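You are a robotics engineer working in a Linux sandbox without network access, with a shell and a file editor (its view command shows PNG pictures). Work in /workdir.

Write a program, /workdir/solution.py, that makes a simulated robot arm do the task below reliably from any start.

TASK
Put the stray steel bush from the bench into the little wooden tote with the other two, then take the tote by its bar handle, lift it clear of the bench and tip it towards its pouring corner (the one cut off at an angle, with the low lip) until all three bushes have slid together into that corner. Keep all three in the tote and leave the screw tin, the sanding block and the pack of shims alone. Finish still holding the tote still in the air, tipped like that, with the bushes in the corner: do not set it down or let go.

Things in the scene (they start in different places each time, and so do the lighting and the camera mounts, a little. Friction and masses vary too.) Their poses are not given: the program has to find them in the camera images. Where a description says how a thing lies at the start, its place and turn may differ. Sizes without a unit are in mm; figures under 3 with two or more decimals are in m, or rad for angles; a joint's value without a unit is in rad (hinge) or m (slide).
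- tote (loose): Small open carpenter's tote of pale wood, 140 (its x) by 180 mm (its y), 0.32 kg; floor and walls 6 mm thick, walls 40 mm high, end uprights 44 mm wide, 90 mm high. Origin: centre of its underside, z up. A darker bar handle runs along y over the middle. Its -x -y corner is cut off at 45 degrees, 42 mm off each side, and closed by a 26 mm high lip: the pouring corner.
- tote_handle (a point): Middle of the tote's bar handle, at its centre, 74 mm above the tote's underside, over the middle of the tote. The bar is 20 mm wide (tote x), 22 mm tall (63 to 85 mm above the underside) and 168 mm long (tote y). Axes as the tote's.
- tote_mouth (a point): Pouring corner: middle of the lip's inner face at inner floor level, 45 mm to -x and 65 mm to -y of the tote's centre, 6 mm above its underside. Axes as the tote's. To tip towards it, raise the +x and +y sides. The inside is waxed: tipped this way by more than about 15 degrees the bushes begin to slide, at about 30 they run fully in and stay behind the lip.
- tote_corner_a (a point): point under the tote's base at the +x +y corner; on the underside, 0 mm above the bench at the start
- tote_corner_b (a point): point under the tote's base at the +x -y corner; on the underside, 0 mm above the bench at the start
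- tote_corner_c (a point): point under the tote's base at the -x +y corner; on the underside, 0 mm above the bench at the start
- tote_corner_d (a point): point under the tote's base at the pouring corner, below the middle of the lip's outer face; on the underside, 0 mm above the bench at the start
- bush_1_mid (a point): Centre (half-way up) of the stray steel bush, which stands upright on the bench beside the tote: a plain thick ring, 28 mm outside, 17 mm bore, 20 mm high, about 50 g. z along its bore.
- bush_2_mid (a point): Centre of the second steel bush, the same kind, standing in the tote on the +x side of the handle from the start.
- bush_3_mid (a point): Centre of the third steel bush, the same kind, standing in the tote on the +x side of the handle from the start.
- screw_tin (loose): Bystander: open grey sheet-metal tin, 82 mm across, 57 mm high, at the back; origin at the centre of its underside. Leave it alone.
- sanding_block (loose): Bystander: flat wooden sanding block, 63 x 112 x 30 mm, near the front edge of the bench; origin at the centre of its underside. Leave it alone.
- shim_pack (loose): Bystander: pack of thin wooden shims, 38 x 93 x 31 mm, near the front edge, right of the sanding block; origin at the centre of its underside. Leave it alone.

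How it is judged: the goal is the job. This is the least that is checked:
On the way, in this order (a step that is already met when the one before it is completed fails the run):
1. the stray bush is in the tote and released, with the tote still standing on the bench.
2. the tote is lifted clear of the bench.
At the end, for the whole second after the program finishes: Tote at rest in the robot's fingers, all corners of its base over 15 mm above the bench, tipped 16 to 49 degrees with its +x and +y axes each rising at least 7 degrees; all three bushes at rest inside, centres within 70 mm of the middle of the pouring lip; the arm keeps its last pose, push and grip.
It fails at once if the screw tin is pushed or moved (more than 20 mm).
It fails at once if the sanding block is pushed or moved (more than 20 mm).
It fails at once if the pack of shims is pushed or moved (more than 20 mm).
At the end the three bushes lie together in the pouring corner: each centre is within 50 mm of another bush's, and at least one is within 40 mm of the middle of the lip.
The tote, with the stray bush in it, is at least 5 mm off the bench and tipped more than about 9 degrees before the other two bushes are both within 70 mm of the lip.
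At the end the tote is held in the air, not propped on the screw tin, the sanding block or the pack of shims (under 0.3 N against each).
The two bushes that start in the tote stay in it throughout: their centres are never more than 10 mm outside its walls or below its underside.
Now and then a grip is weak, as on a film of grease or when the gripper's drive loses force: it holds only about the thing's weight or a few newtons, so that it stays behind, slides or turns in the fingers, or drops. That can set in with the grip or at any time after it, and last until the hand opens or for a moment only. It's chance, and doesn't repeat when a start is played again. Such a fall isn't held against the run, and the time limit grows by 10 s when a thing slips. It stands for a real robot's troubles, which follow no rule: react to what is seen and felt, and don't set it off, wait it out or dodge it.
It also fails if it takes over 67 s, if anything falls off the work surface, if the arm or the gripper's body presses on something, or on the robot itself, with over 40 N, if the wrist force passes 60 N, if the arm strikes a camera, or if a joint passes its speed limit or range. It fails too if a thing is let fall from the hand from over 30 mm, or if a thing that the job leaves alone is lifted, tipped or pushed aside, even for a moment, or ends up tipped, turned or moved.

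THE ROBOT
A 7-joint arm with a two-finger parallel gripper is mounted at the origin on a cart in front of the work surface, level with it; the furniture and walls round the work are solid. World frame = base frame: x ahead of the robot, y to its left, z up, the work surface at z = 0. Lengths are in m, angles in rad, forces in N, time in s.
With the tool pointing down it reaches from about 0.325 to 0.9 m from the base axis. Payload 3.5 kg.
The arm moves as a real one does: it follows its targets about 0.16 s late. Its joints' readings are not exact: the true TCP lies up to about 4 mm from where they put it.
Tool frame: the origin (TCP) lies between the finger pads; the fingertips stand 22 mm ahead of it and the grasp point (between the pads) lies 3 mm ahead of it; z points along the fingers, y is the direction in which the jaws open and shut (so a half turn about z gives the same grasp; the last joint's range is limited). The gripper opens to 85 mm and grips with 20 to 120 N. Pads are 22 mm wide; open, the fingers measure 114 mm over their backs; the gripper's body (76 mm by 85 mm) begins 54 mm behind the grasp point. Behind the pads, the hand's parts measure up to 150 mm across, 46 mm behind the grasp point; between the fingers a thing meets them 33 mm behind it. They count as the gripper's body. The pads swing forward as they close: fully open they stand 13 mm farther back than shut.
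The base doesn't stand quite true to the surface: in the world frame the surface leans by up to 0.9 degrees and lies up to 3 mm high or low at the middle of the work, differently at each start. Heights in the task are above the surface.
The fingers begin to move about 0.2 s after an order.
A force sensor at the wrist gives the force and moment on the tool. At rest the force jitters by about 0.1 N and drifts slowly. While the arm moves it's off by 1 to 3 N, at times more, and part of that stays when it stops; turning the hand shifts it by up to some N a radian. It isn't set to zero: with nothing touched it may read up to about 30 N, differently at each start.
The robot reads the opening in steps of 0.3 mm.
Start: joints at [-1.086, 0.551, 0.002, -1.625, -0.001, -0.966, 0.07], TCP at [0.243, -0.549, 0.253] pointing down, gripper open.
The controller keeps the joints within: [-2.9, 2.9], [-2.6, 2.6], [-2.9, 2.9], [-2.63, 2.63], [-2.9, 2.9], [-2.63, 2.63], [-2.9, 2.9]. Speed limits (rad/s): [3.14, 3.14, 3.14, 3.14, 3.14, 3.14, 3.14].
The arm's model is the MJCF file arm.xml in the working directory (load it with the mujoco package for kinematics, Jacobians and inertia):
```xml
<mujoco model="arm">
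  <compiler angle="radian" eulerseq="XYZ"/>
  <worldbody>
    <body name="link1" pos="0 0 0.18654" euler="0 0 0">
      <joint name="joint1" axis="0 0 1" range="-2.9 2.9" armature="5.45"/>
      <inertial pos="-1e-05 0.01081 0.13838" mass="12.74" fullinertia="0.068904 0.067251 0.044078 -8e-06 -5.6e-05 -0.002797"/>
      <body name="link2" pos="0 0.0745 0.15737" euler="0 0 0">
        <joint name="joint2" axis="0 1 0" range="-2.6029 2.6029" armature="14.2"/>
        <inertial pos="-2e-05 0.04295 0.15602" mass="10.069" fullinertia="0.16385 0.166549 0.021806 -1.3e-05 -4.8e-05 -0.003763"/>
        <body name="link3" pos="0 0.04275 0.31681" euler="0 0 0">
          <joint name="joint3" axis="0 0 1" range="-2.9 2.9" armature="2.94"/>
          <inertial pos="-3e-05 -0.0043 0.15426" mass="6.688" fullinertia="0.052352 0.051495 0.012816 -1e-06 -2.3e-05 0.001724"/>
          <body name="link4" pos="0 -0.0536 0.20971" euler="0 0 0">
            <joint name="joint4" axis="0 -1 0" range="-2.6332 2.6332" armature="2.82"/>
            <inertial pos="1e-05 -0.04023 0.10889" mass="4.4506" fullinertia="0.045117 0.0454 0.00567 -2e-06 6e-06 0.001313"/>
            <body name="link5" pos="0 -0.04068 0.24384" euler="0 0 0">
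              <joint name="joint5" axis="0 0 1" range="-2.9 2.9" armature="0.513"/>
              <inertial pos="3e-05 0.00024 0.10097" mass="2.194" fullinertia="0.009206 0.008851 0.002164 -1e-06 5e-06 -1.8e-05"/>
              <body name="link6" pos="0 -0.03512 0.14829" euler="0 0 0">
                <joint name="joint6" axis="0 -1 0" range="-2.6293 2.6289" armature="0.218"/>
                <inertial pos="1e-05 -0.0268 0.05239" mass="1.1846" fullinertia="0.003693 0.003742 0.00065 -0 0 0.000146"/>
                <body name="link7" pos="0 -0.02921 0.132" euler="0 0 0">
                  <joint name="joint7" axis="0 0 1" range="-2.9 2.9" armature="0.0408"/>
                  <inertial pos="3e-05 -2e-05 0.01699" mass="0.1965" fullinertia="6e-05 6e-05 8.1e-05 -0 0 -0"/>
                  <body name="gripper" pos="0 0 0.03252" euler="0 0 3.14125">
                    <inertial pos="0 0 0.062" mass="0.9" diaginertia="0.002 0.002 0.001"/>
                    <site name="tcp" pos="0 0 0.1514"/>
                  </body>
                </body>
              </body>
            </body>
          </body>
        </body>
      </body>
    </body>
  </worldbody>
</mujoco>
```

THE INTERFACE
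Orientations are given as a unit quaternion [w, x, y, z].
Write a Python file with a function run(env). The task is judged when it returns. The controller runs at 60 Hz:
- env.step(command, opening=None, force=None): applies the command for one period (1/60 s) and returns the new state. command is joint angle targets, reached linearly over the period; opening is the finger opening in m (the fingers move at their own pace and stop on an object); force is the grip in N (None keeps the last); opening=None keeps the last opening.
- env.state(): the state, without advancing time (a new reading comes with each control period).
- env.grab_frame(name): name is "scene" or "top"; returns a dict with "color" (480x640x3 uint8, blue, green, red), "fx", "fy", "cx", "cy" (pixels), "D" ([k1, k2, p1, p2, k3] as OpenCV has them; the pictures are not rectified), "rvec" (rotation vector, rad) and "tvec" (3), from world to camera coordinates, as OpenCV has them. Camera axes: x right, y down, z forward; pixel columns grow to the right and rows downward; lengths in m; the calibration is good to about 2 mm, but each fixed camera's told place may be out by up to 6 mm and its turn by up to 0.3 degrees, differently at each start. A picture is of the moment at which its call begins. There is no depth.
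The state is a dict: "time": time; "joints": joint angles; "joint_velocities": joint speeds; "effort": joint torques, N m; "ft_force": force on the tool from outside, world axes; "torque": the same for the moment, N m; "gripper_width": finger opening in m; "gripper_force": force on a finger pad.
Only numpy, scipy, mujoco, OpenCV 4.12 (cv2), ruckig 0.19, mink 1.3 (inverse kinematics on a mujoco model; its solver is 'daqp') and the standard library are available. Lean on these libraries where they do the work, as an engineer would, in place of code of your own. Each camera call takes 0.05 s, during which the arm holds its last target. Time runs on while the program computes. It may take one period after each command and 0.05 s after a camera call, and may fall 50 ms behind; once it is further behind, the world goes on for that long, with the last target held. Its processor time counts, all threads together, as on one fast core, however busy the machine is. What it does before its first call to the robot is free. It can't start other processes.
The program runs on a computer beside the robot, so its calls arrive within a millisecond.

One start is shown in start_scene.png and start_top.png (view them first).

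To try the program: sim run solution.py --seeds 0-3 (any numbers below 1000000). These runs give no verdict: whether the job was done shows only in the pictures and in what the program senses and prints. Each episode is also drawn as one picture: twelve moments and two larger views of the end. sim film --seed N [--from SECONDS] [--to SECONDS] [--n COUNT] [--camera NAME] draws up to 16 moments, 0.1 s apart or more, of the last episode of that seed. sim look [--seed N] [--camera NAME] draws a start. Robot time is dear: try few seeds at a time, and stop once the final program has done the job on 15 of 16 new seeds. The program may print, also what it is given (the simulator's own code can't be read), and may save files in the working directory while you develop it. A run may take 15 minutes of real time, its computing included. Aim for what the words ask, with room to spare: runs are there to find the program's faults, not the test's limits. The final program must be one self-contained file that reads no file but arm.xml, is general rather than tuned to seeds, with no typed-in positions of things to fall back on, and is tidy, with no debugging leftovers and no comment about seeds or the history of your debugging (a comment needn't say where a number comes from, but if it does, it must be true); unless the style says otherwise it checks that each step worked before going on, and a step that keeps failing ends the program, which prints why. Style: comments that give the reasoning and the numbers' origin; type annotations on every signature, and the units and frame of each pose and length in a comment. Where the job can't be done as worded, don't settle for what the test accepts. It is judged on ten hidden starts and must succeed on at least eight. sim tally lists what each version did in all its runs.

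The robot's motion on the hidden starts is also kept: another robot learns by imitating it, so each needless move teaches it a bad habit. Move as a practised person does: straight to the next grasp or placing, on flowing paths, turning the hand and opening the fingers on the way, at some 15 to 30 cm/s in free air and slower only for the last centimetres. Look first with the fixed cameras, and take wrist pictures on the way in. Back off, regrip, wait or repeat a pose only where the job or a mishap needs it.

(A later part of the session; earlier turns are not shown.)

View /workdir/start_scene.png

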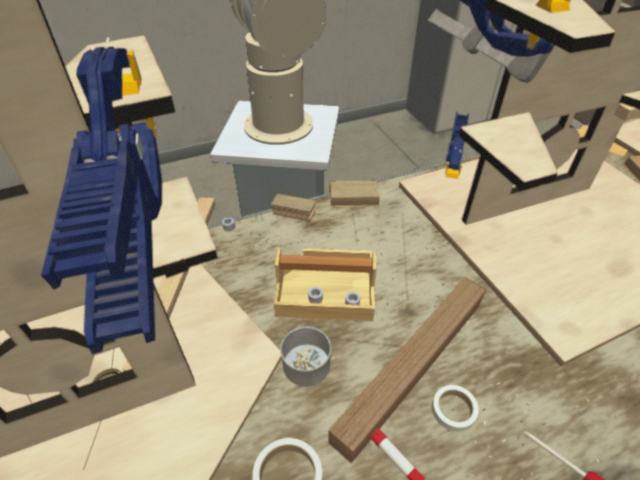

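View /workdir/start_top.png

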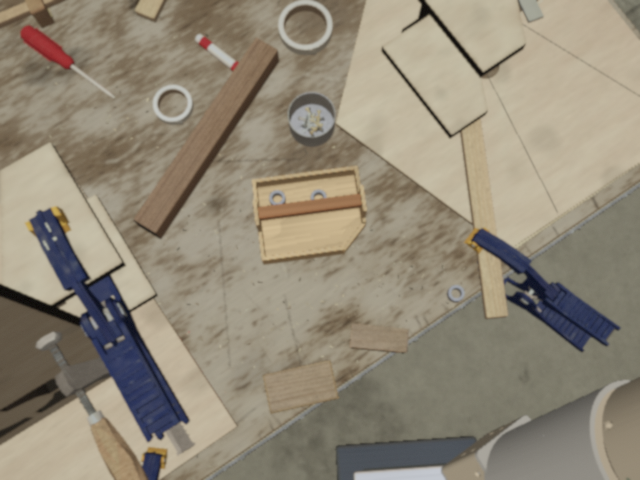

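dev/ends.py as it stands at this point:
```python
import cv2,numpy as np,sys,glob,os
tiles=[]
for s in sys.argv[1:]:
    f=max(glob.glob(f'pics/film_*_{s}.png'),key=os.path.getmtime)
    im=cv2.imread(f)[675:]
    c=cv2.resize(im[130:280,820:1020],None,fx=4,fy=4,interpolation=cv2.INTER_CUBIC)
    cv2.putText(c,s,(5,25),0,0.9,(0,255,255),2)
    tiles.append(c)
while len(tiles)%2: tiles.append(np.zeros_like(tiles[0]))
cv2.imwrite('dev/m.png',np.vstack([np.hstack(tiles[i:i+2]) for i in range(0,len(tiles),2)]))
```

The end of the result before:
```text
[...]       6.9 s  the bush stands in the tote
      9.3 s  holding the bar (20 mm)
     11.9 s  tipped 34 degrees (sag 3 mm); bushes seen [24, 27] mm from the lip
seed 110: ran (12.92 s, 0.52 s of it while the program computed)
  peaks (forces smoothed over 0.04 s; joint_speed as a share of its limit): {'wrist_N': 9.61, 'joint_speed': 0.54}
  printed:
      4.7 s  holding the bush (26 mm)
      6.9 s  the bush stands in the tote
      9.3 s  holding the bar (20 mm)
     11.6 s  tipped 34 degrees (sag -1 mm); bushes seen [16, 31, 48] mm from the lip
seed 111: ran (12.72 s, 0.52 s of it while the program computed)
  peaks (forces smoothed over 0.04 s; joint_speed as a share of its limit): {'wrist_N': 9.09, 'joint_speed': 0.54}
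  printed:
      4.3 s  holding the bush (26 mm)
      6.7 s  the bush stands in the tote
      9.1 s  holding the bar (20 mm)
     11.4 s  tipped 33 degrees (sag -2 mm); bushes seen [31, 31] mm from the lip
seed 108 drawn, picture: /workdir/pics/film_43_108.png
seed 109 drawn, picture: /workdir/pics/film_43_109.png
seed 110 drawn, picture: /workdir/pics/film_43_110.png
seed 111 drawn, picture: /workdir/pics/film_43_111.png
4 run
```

```bash
cd /workdir && python3 dev/ends.py 108 109 110 111; cp dev/m.png dev/m1.png; sim run solution.py --seeds 112-115; python3 dev/ends.py 112 113 114 115; sim tally | tail -1
```

View /workdir/dev/m1.png

View /workdir/dev/m.png

```text
seed 112: ran (14.42 s, 0.54 s of it while the program computed)
  peaks (forces smoothed over 0.04 s; joint_speed as a share of its limit): {'wrist_N': 10.95, 'joint_speed': 0.54}
  printed:
      4.8 s  holding the bush (26 mm)
      7.9 s  the bush stands in the tote
     10.4 s  holding the bar (19 mm)
     13.1 s  tipped 34 degrees (sag 8 mm); bushes seen [23, 24] mm from the lip
seed 113: ran (18.8 s, 0.57 s of it while the program computed)
  peaks (forces smoothed over 0.04 s; joint_speed as a share of its limit): {'wrist_N': 8.23, 'joint_speed': 0.54}
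  printed:
      7.5 s  holding the bush (26 mm)
     10.0 s  the bush stands in the tote
     12.4 s  holding the bar (20 mm)
     13.5 s  the tote slipped out
     13.5 s  the tote is on the bench; gripping afresh
     15.2 s  holding the bar (20 mm)
     17.5 s  tipped 34 degrees (sag 2 mm); bushes seen [19, 24] mm from the lip
seed 114: ran (13.63 s, 0.5 s of it while the program computed)
  peaks (forces smoothed over 0.04 s; joint_speed as a share of its limit): {'wrist_N': 11.15, 'joint_speed': 0.55}
  printed:
      4.3 s  holding the bush (26 mm)
      7.3 s  the bush stands in the tote
      9.7 s  holding the bar (19 mm)
     12.3 s  tipped 34 degrees (sag -2 mm); bushes seen [24, 31] mm from the lip
seed 115: ran (15.31 s, 0.51 s of it while the program computed)
  peaks (forces smoothed over 0.04 s; joint_speed as a share of its limit): {'wrist_N': 9.73, 'joint_speed': 0.54}
  printed:
      4.5 s  holding the bush (26 mm)
      6.7 s  the bush stands in the tote
      9.1 s  holding the bar (20 mm)
      9.8 s  the grip is weak (sag 12 mm, swing 0 degrees)
     10.3 s  the tote is on the bench; gripping afresh
     11.7 s  holding the bar (20 mm)
     14.0 s  tipped 33 degrees (sag -3 mm); bushes seen [24, 24] mm from the lip
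seed 112 drawn, picture: /workdir/pics/film_47_112.png
seed 113 drawn, picture: /workdir/pics/film_47_113.png
seed 114 drawn, picture: /workdir/pics/film_47_114.png
seed 115 drawn, picture: /workdir/pics/film_47_115.png
4 run
version 13, solution.py as it stands: 16 runs, on seeds 100-115; peak wrist force 14 N, highest fall 3 mm, largest shift of a thing to be left alone 0 mm
```

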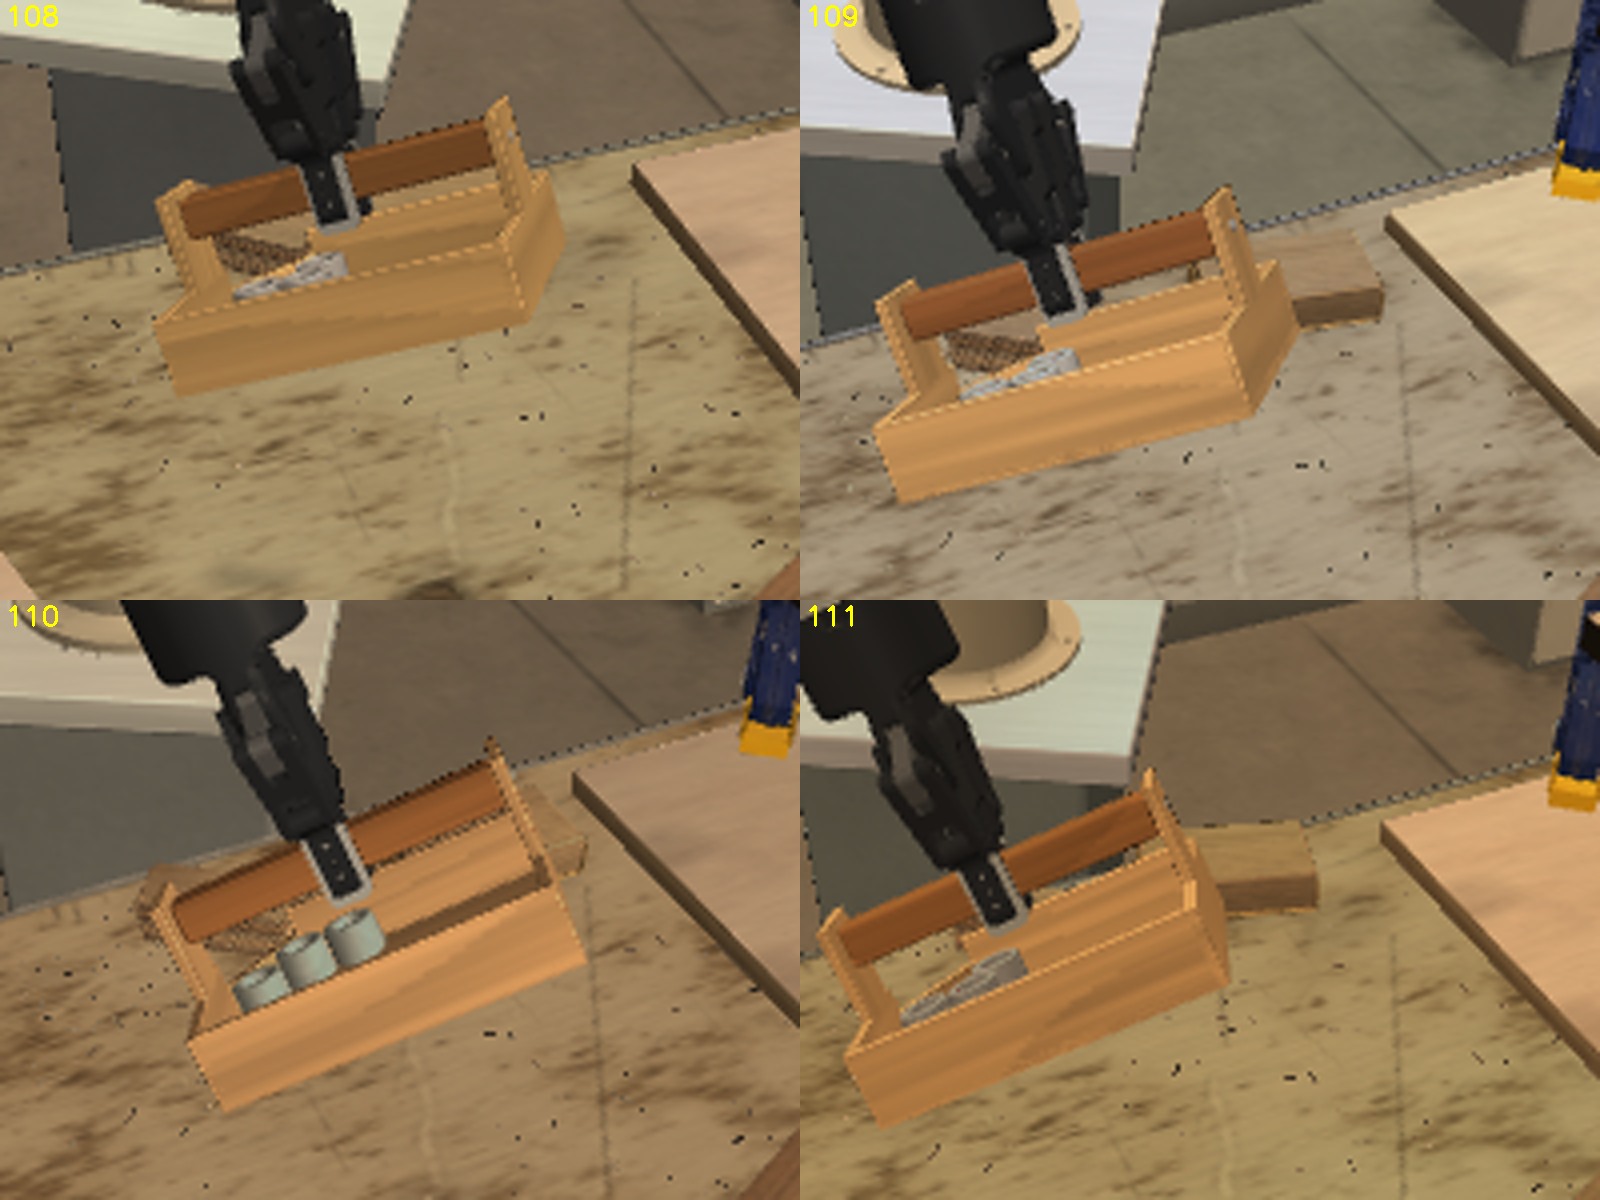

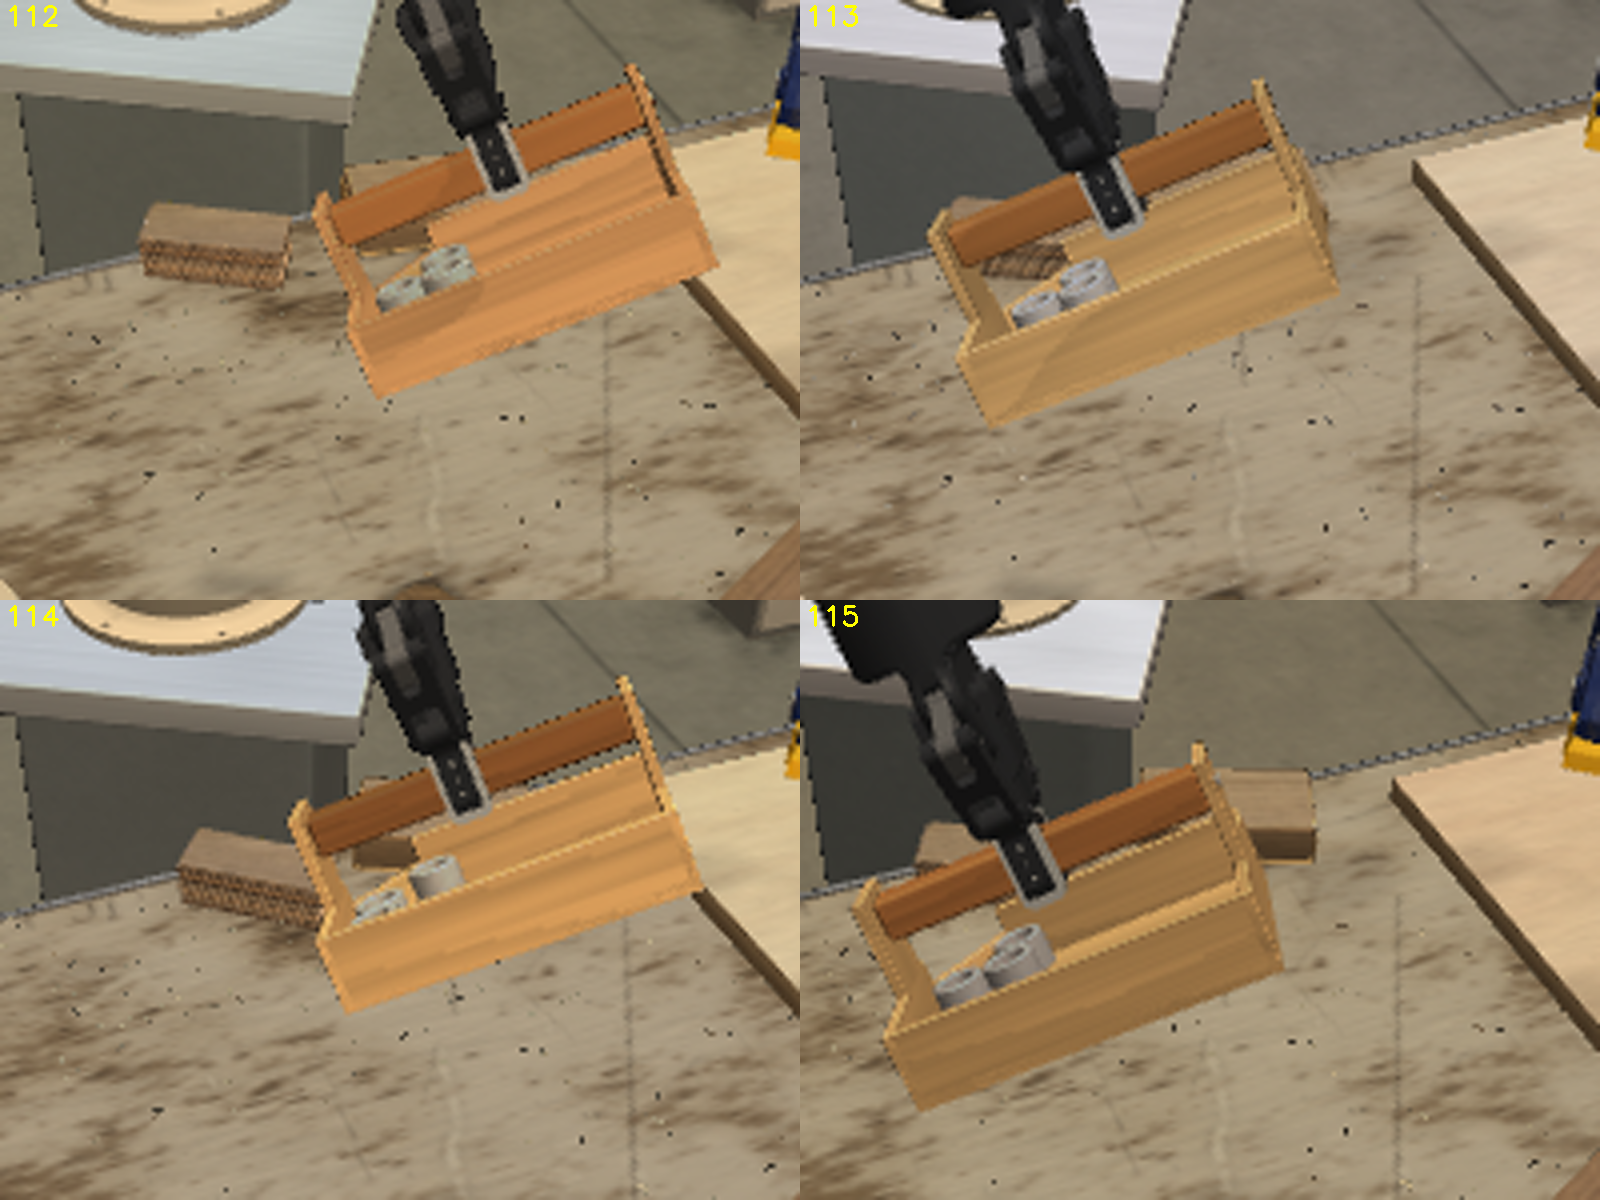

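View /workdir/pics/film_47_113.png

View /workdir/pics/film_47_114.png

```bash
cd /workdir && sed -n 715,793p solution.py; sed -n 985,1030p solution.py
```

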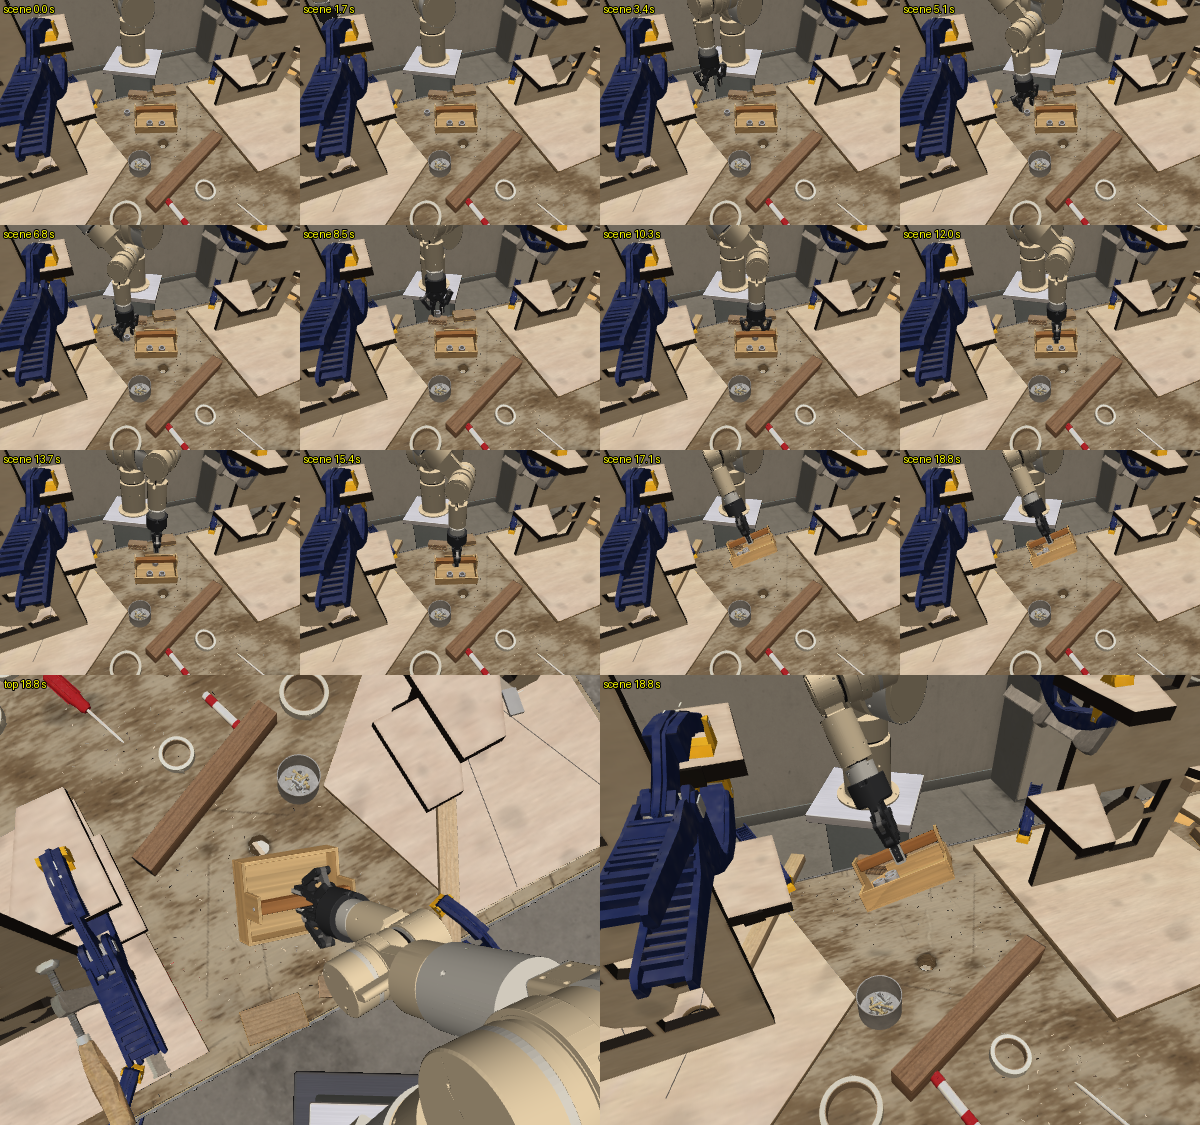

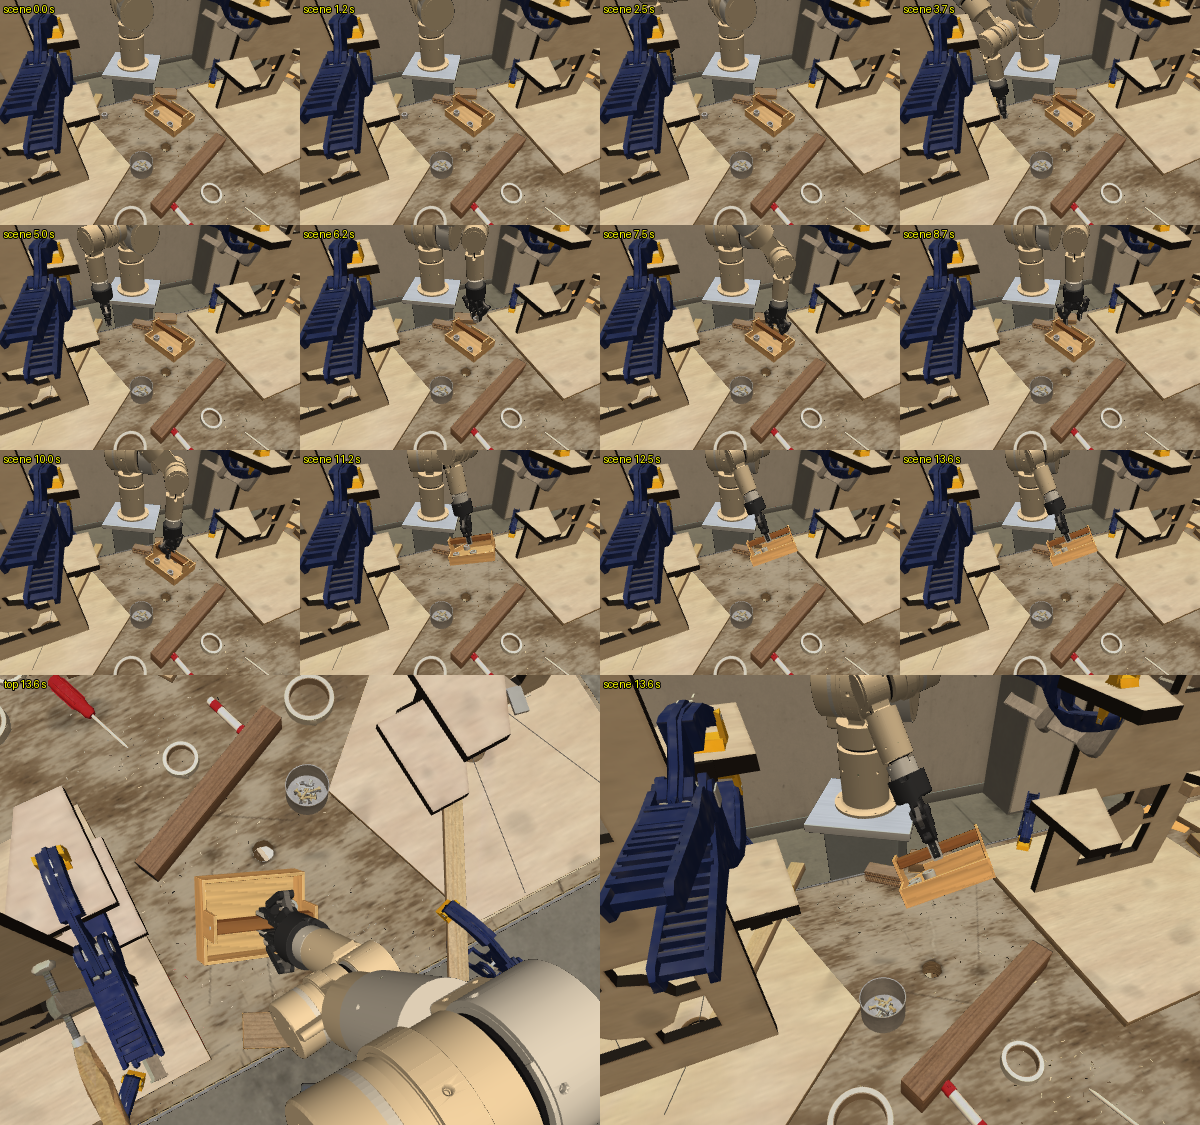

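```text
                if bush_tries > TRIES:
                    raise Failure(f"the bush wasn't got into the tote in {TRIES} tries")
                self.put_bush_in_tote(bush_tries)
            else:
                tote_tries += 1
                if tote_tries > TRIES:
                    raise Failure(f"the tote wasn't held tipped in {TRIES} tries")
                if self.lift_and_tip():
                    return

    # ---- ways about the tote ----

    def leaning_right(self, pose: Array) -> Array:
        """A hand pose that, if left of the tote's middle, leans its wrist right, away from the overhang.

        The lean (12 degrees at most) grows with height, as the fingers come out from beside the bar.
        """
        ahead = self.tote[:2, 3] / np.linalg.norm(self.tote[:2, 3])
        left = ahead[0] * pose[1] - ahead[1] * pose[0]  # m from the line between base and tote
        lean = np.radians(12) * np.clip(left / 0.035, 0, 1) * np.clip((pose[2] - 0.07) / 0.06, 0, 1)
        return np.r_[pose[:3], lean * ahead, pose[5:]]

    def way_up(self, height: float) -> list[Array]:
        """Corners that take the hand straight up out of what is round it to a TCP height (m)."""
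        here = self.robot.pose
        rise = height - here[2]
        return [raised(here, rise / 2), self.leaning_right(raised(here, rise))] if rise > 0.02 else []

    def way_to(self, target: Array, height: float) -> list[Array]:
        """Corners of a way that comes down on a hand pose, from a TCP height (m) unless already over it."""
        here = self.robot.pose
        if np.linalg.norm(here[:2] - target[:2]) < 0.012 and abs(here[5] - target[5]) < 0.2:
            return [raised(target, max(here[2] - target[2], 0) / 2), target]
        return [*self.way_up(height), raised(target, height - target[2]), raised(target, 0.005), target]

    # ---- the bush ----

    def free_spot(self) -> Array:
        """Hand pose that stands a bush in the tote, jaws along the bar, clear of the other bushes."""
        def room(y: float) -> float:
            """Gap (m) from the fingers' footprint at y (m, tote frame) to the bushes, favouring the middle."""
            gaps = [np.linalg.norm(np.maximum(np.abs(bush - (SPOT_X, y)) - (0.011, 0.030), 0)) for bush in self.in_tote]
            return min([*gaps, BUSH_RADIUS + 0.005]) - 0.1 * abs(y)

        y = max(np.arange(-0.02, 0.021, 0.01), key=room)
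        # The bench's lean (0.9 degrees) makes up to 4 mm between the two places; the arm is stiff,
        # so that much air is left under the bush.
        position = apply(self.tote, np.array([SPOT_X, y, FLOOR_TOP + BUSH_GRASP + 0.004]))
        easy = bearing(position) + EASY_YAW
        yaw = nearest_turn(yaw_of(self.tote), np.clip(self.robot.pose[5], easy - 1.0, easy + 1.0))
        return upright(position, yaw)

    def bush_grasp(self, yaw: float, attempt: int) -> tuple[Array, float]:
        """Grasp of the stray bush as near a yaw (rad) as the room round it allows, and that room (m).

        For a bush that has fallen against something, the hand can also shift along the pads or lean.
        """
        easy = bearing(self.stray) + EASY_YAW
        # After two misses, jaws turned a quarter make up for an error along the pads.
        wanted = np.pi / 2 if attempt > 2 else 0.0
        poses, costs = [], []  # a cost is the room (m) that an option has to gain to be worth it
        for turn, (shift, lean) in itertools.product(np.radians(np.arange(-90, 91, 15)), GRASP_VARIANTS):
            if abs(yaw + turn - easy) < 2.4:  # rad, within joint 7's range
                pose = upright((*self.stray, BUSH_GRASP), yaw + turn)
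                along_pads = np.array([np.cos(pose[5]), np.sin(pose[5])])
                pose[:2] += along_pads * (shift + np.tan(lean) * (BUSH_GRASP - BUSH_HEIGHT / 2))
                pose[3:5] = -lean * along_pads[1], lean * along_pads[0]
                poses.append(pose)
                costs.append(0.002 * abs(abs(turn) - wanted) + 1.5 * abs(shift) + 0.03 * abs(lean))
        hands = np.array([hand_transform(pose) for pose in poses])
        points = apply(hands, OPEN_HAND.edge_points[OPEN_HAND.edge_points[:, 2] < 0.06][::3])
        to_blocks, to_tote = clearance(points, self.blocks), clearance(points, [(TOTE, self.tote)])
        clutter = find_clutter(self.first_views["top"], self.first_things, self.stray)
        to_clutter = OPEN_HAND.distance(apply(np.linalg.inv(hands), clutter)).min(1, initial=1.0)
        # Room beyond 15 mm gains nothing; room from a bystander counts double.
        best = np.argmax(np.minimum([to_blocks, to_tote, to_clutter], 0.015).T @ (2, 1, 1) - costs)
        if to_blocks[best] < -0.003:
            raise Failure("the bush can't be taken without touching the shims or the sanding block")
        return poses[best], min(to_blocks[best], to_tote[best])

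        Gives its transform (None if it isn't seen in the hand), the transform by which its bar has
        slipped (in the bar's own frame), and the last pictures.
        """
        robot = self.robot
        in_hand = np.linalg.inv(hand_transform(grasp)) @ self.tote
        scene = self.cameras.look("scene")
        for _ in range(patience):
            earlier, top = scene, self.cameras.look("top")
            robot.hold(0.1)
            scene = self.cameras.look("scene")
            if robot.slipping() or nothing_moved(earlier, scene, robot.hand() @ in_hand, (SHUT_HAND, robot.hand())):
                break
        expected = robot.hand() @ in_hand
        pose, fit = fit_tote(scene, expected, HELD_SEARCH)
        robot.step()  # for fresh readings
        return pose if fit > HELD_FIT else None, np.linalg.inv(expected @ BAR_CENTRE) @ pose @ BAR_CENTRE, [scene, top]

    def set_down(self, grasp: Array, sag: float) -> None:
        """Stand the tote, which has sagged (m) in the fingers, back where it was taken, and let go."""
        robot = self.robot
        aloft = robot.pose[2] > grasp[2] + 0.055  # from here up it is being turned and tipped
        if not robot.empty():
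            way = [raised(grasp, LIFT + 0.03), raised(grasp, LIFT)] * bool(aloft) + [raised(grasp, sag + 0.004)]
            # If it has swung, one end lands first and the bench levels it, which takes some force.
            robot.lower(way, speed=0.15, creep=(0.02, 0.03), until=robot.empty, limit=1.5 * CONTACT)
            robot.hold(LAG)
        fell = robot.empty() and np.linalg.norm(robot.pose[3:5]) > np.radians(5)
        if robot.empty():  # it lands turned as far as the hand had turned it
            self.tote = self.tote @ transform((0, 0, 0), (0, 0, robot.pose[5] - grasp[5]))
        self.recover("the tote fell" if fell else "the tote is on the bench; gripping afresh", bush_loose=fell)


def run(env: Any) -> None:
    """Do the job, or print why it was given up."""
    try:
        Job(env).run()
    except Failure as failure:
        print(f"Stopped: {failure}")
```

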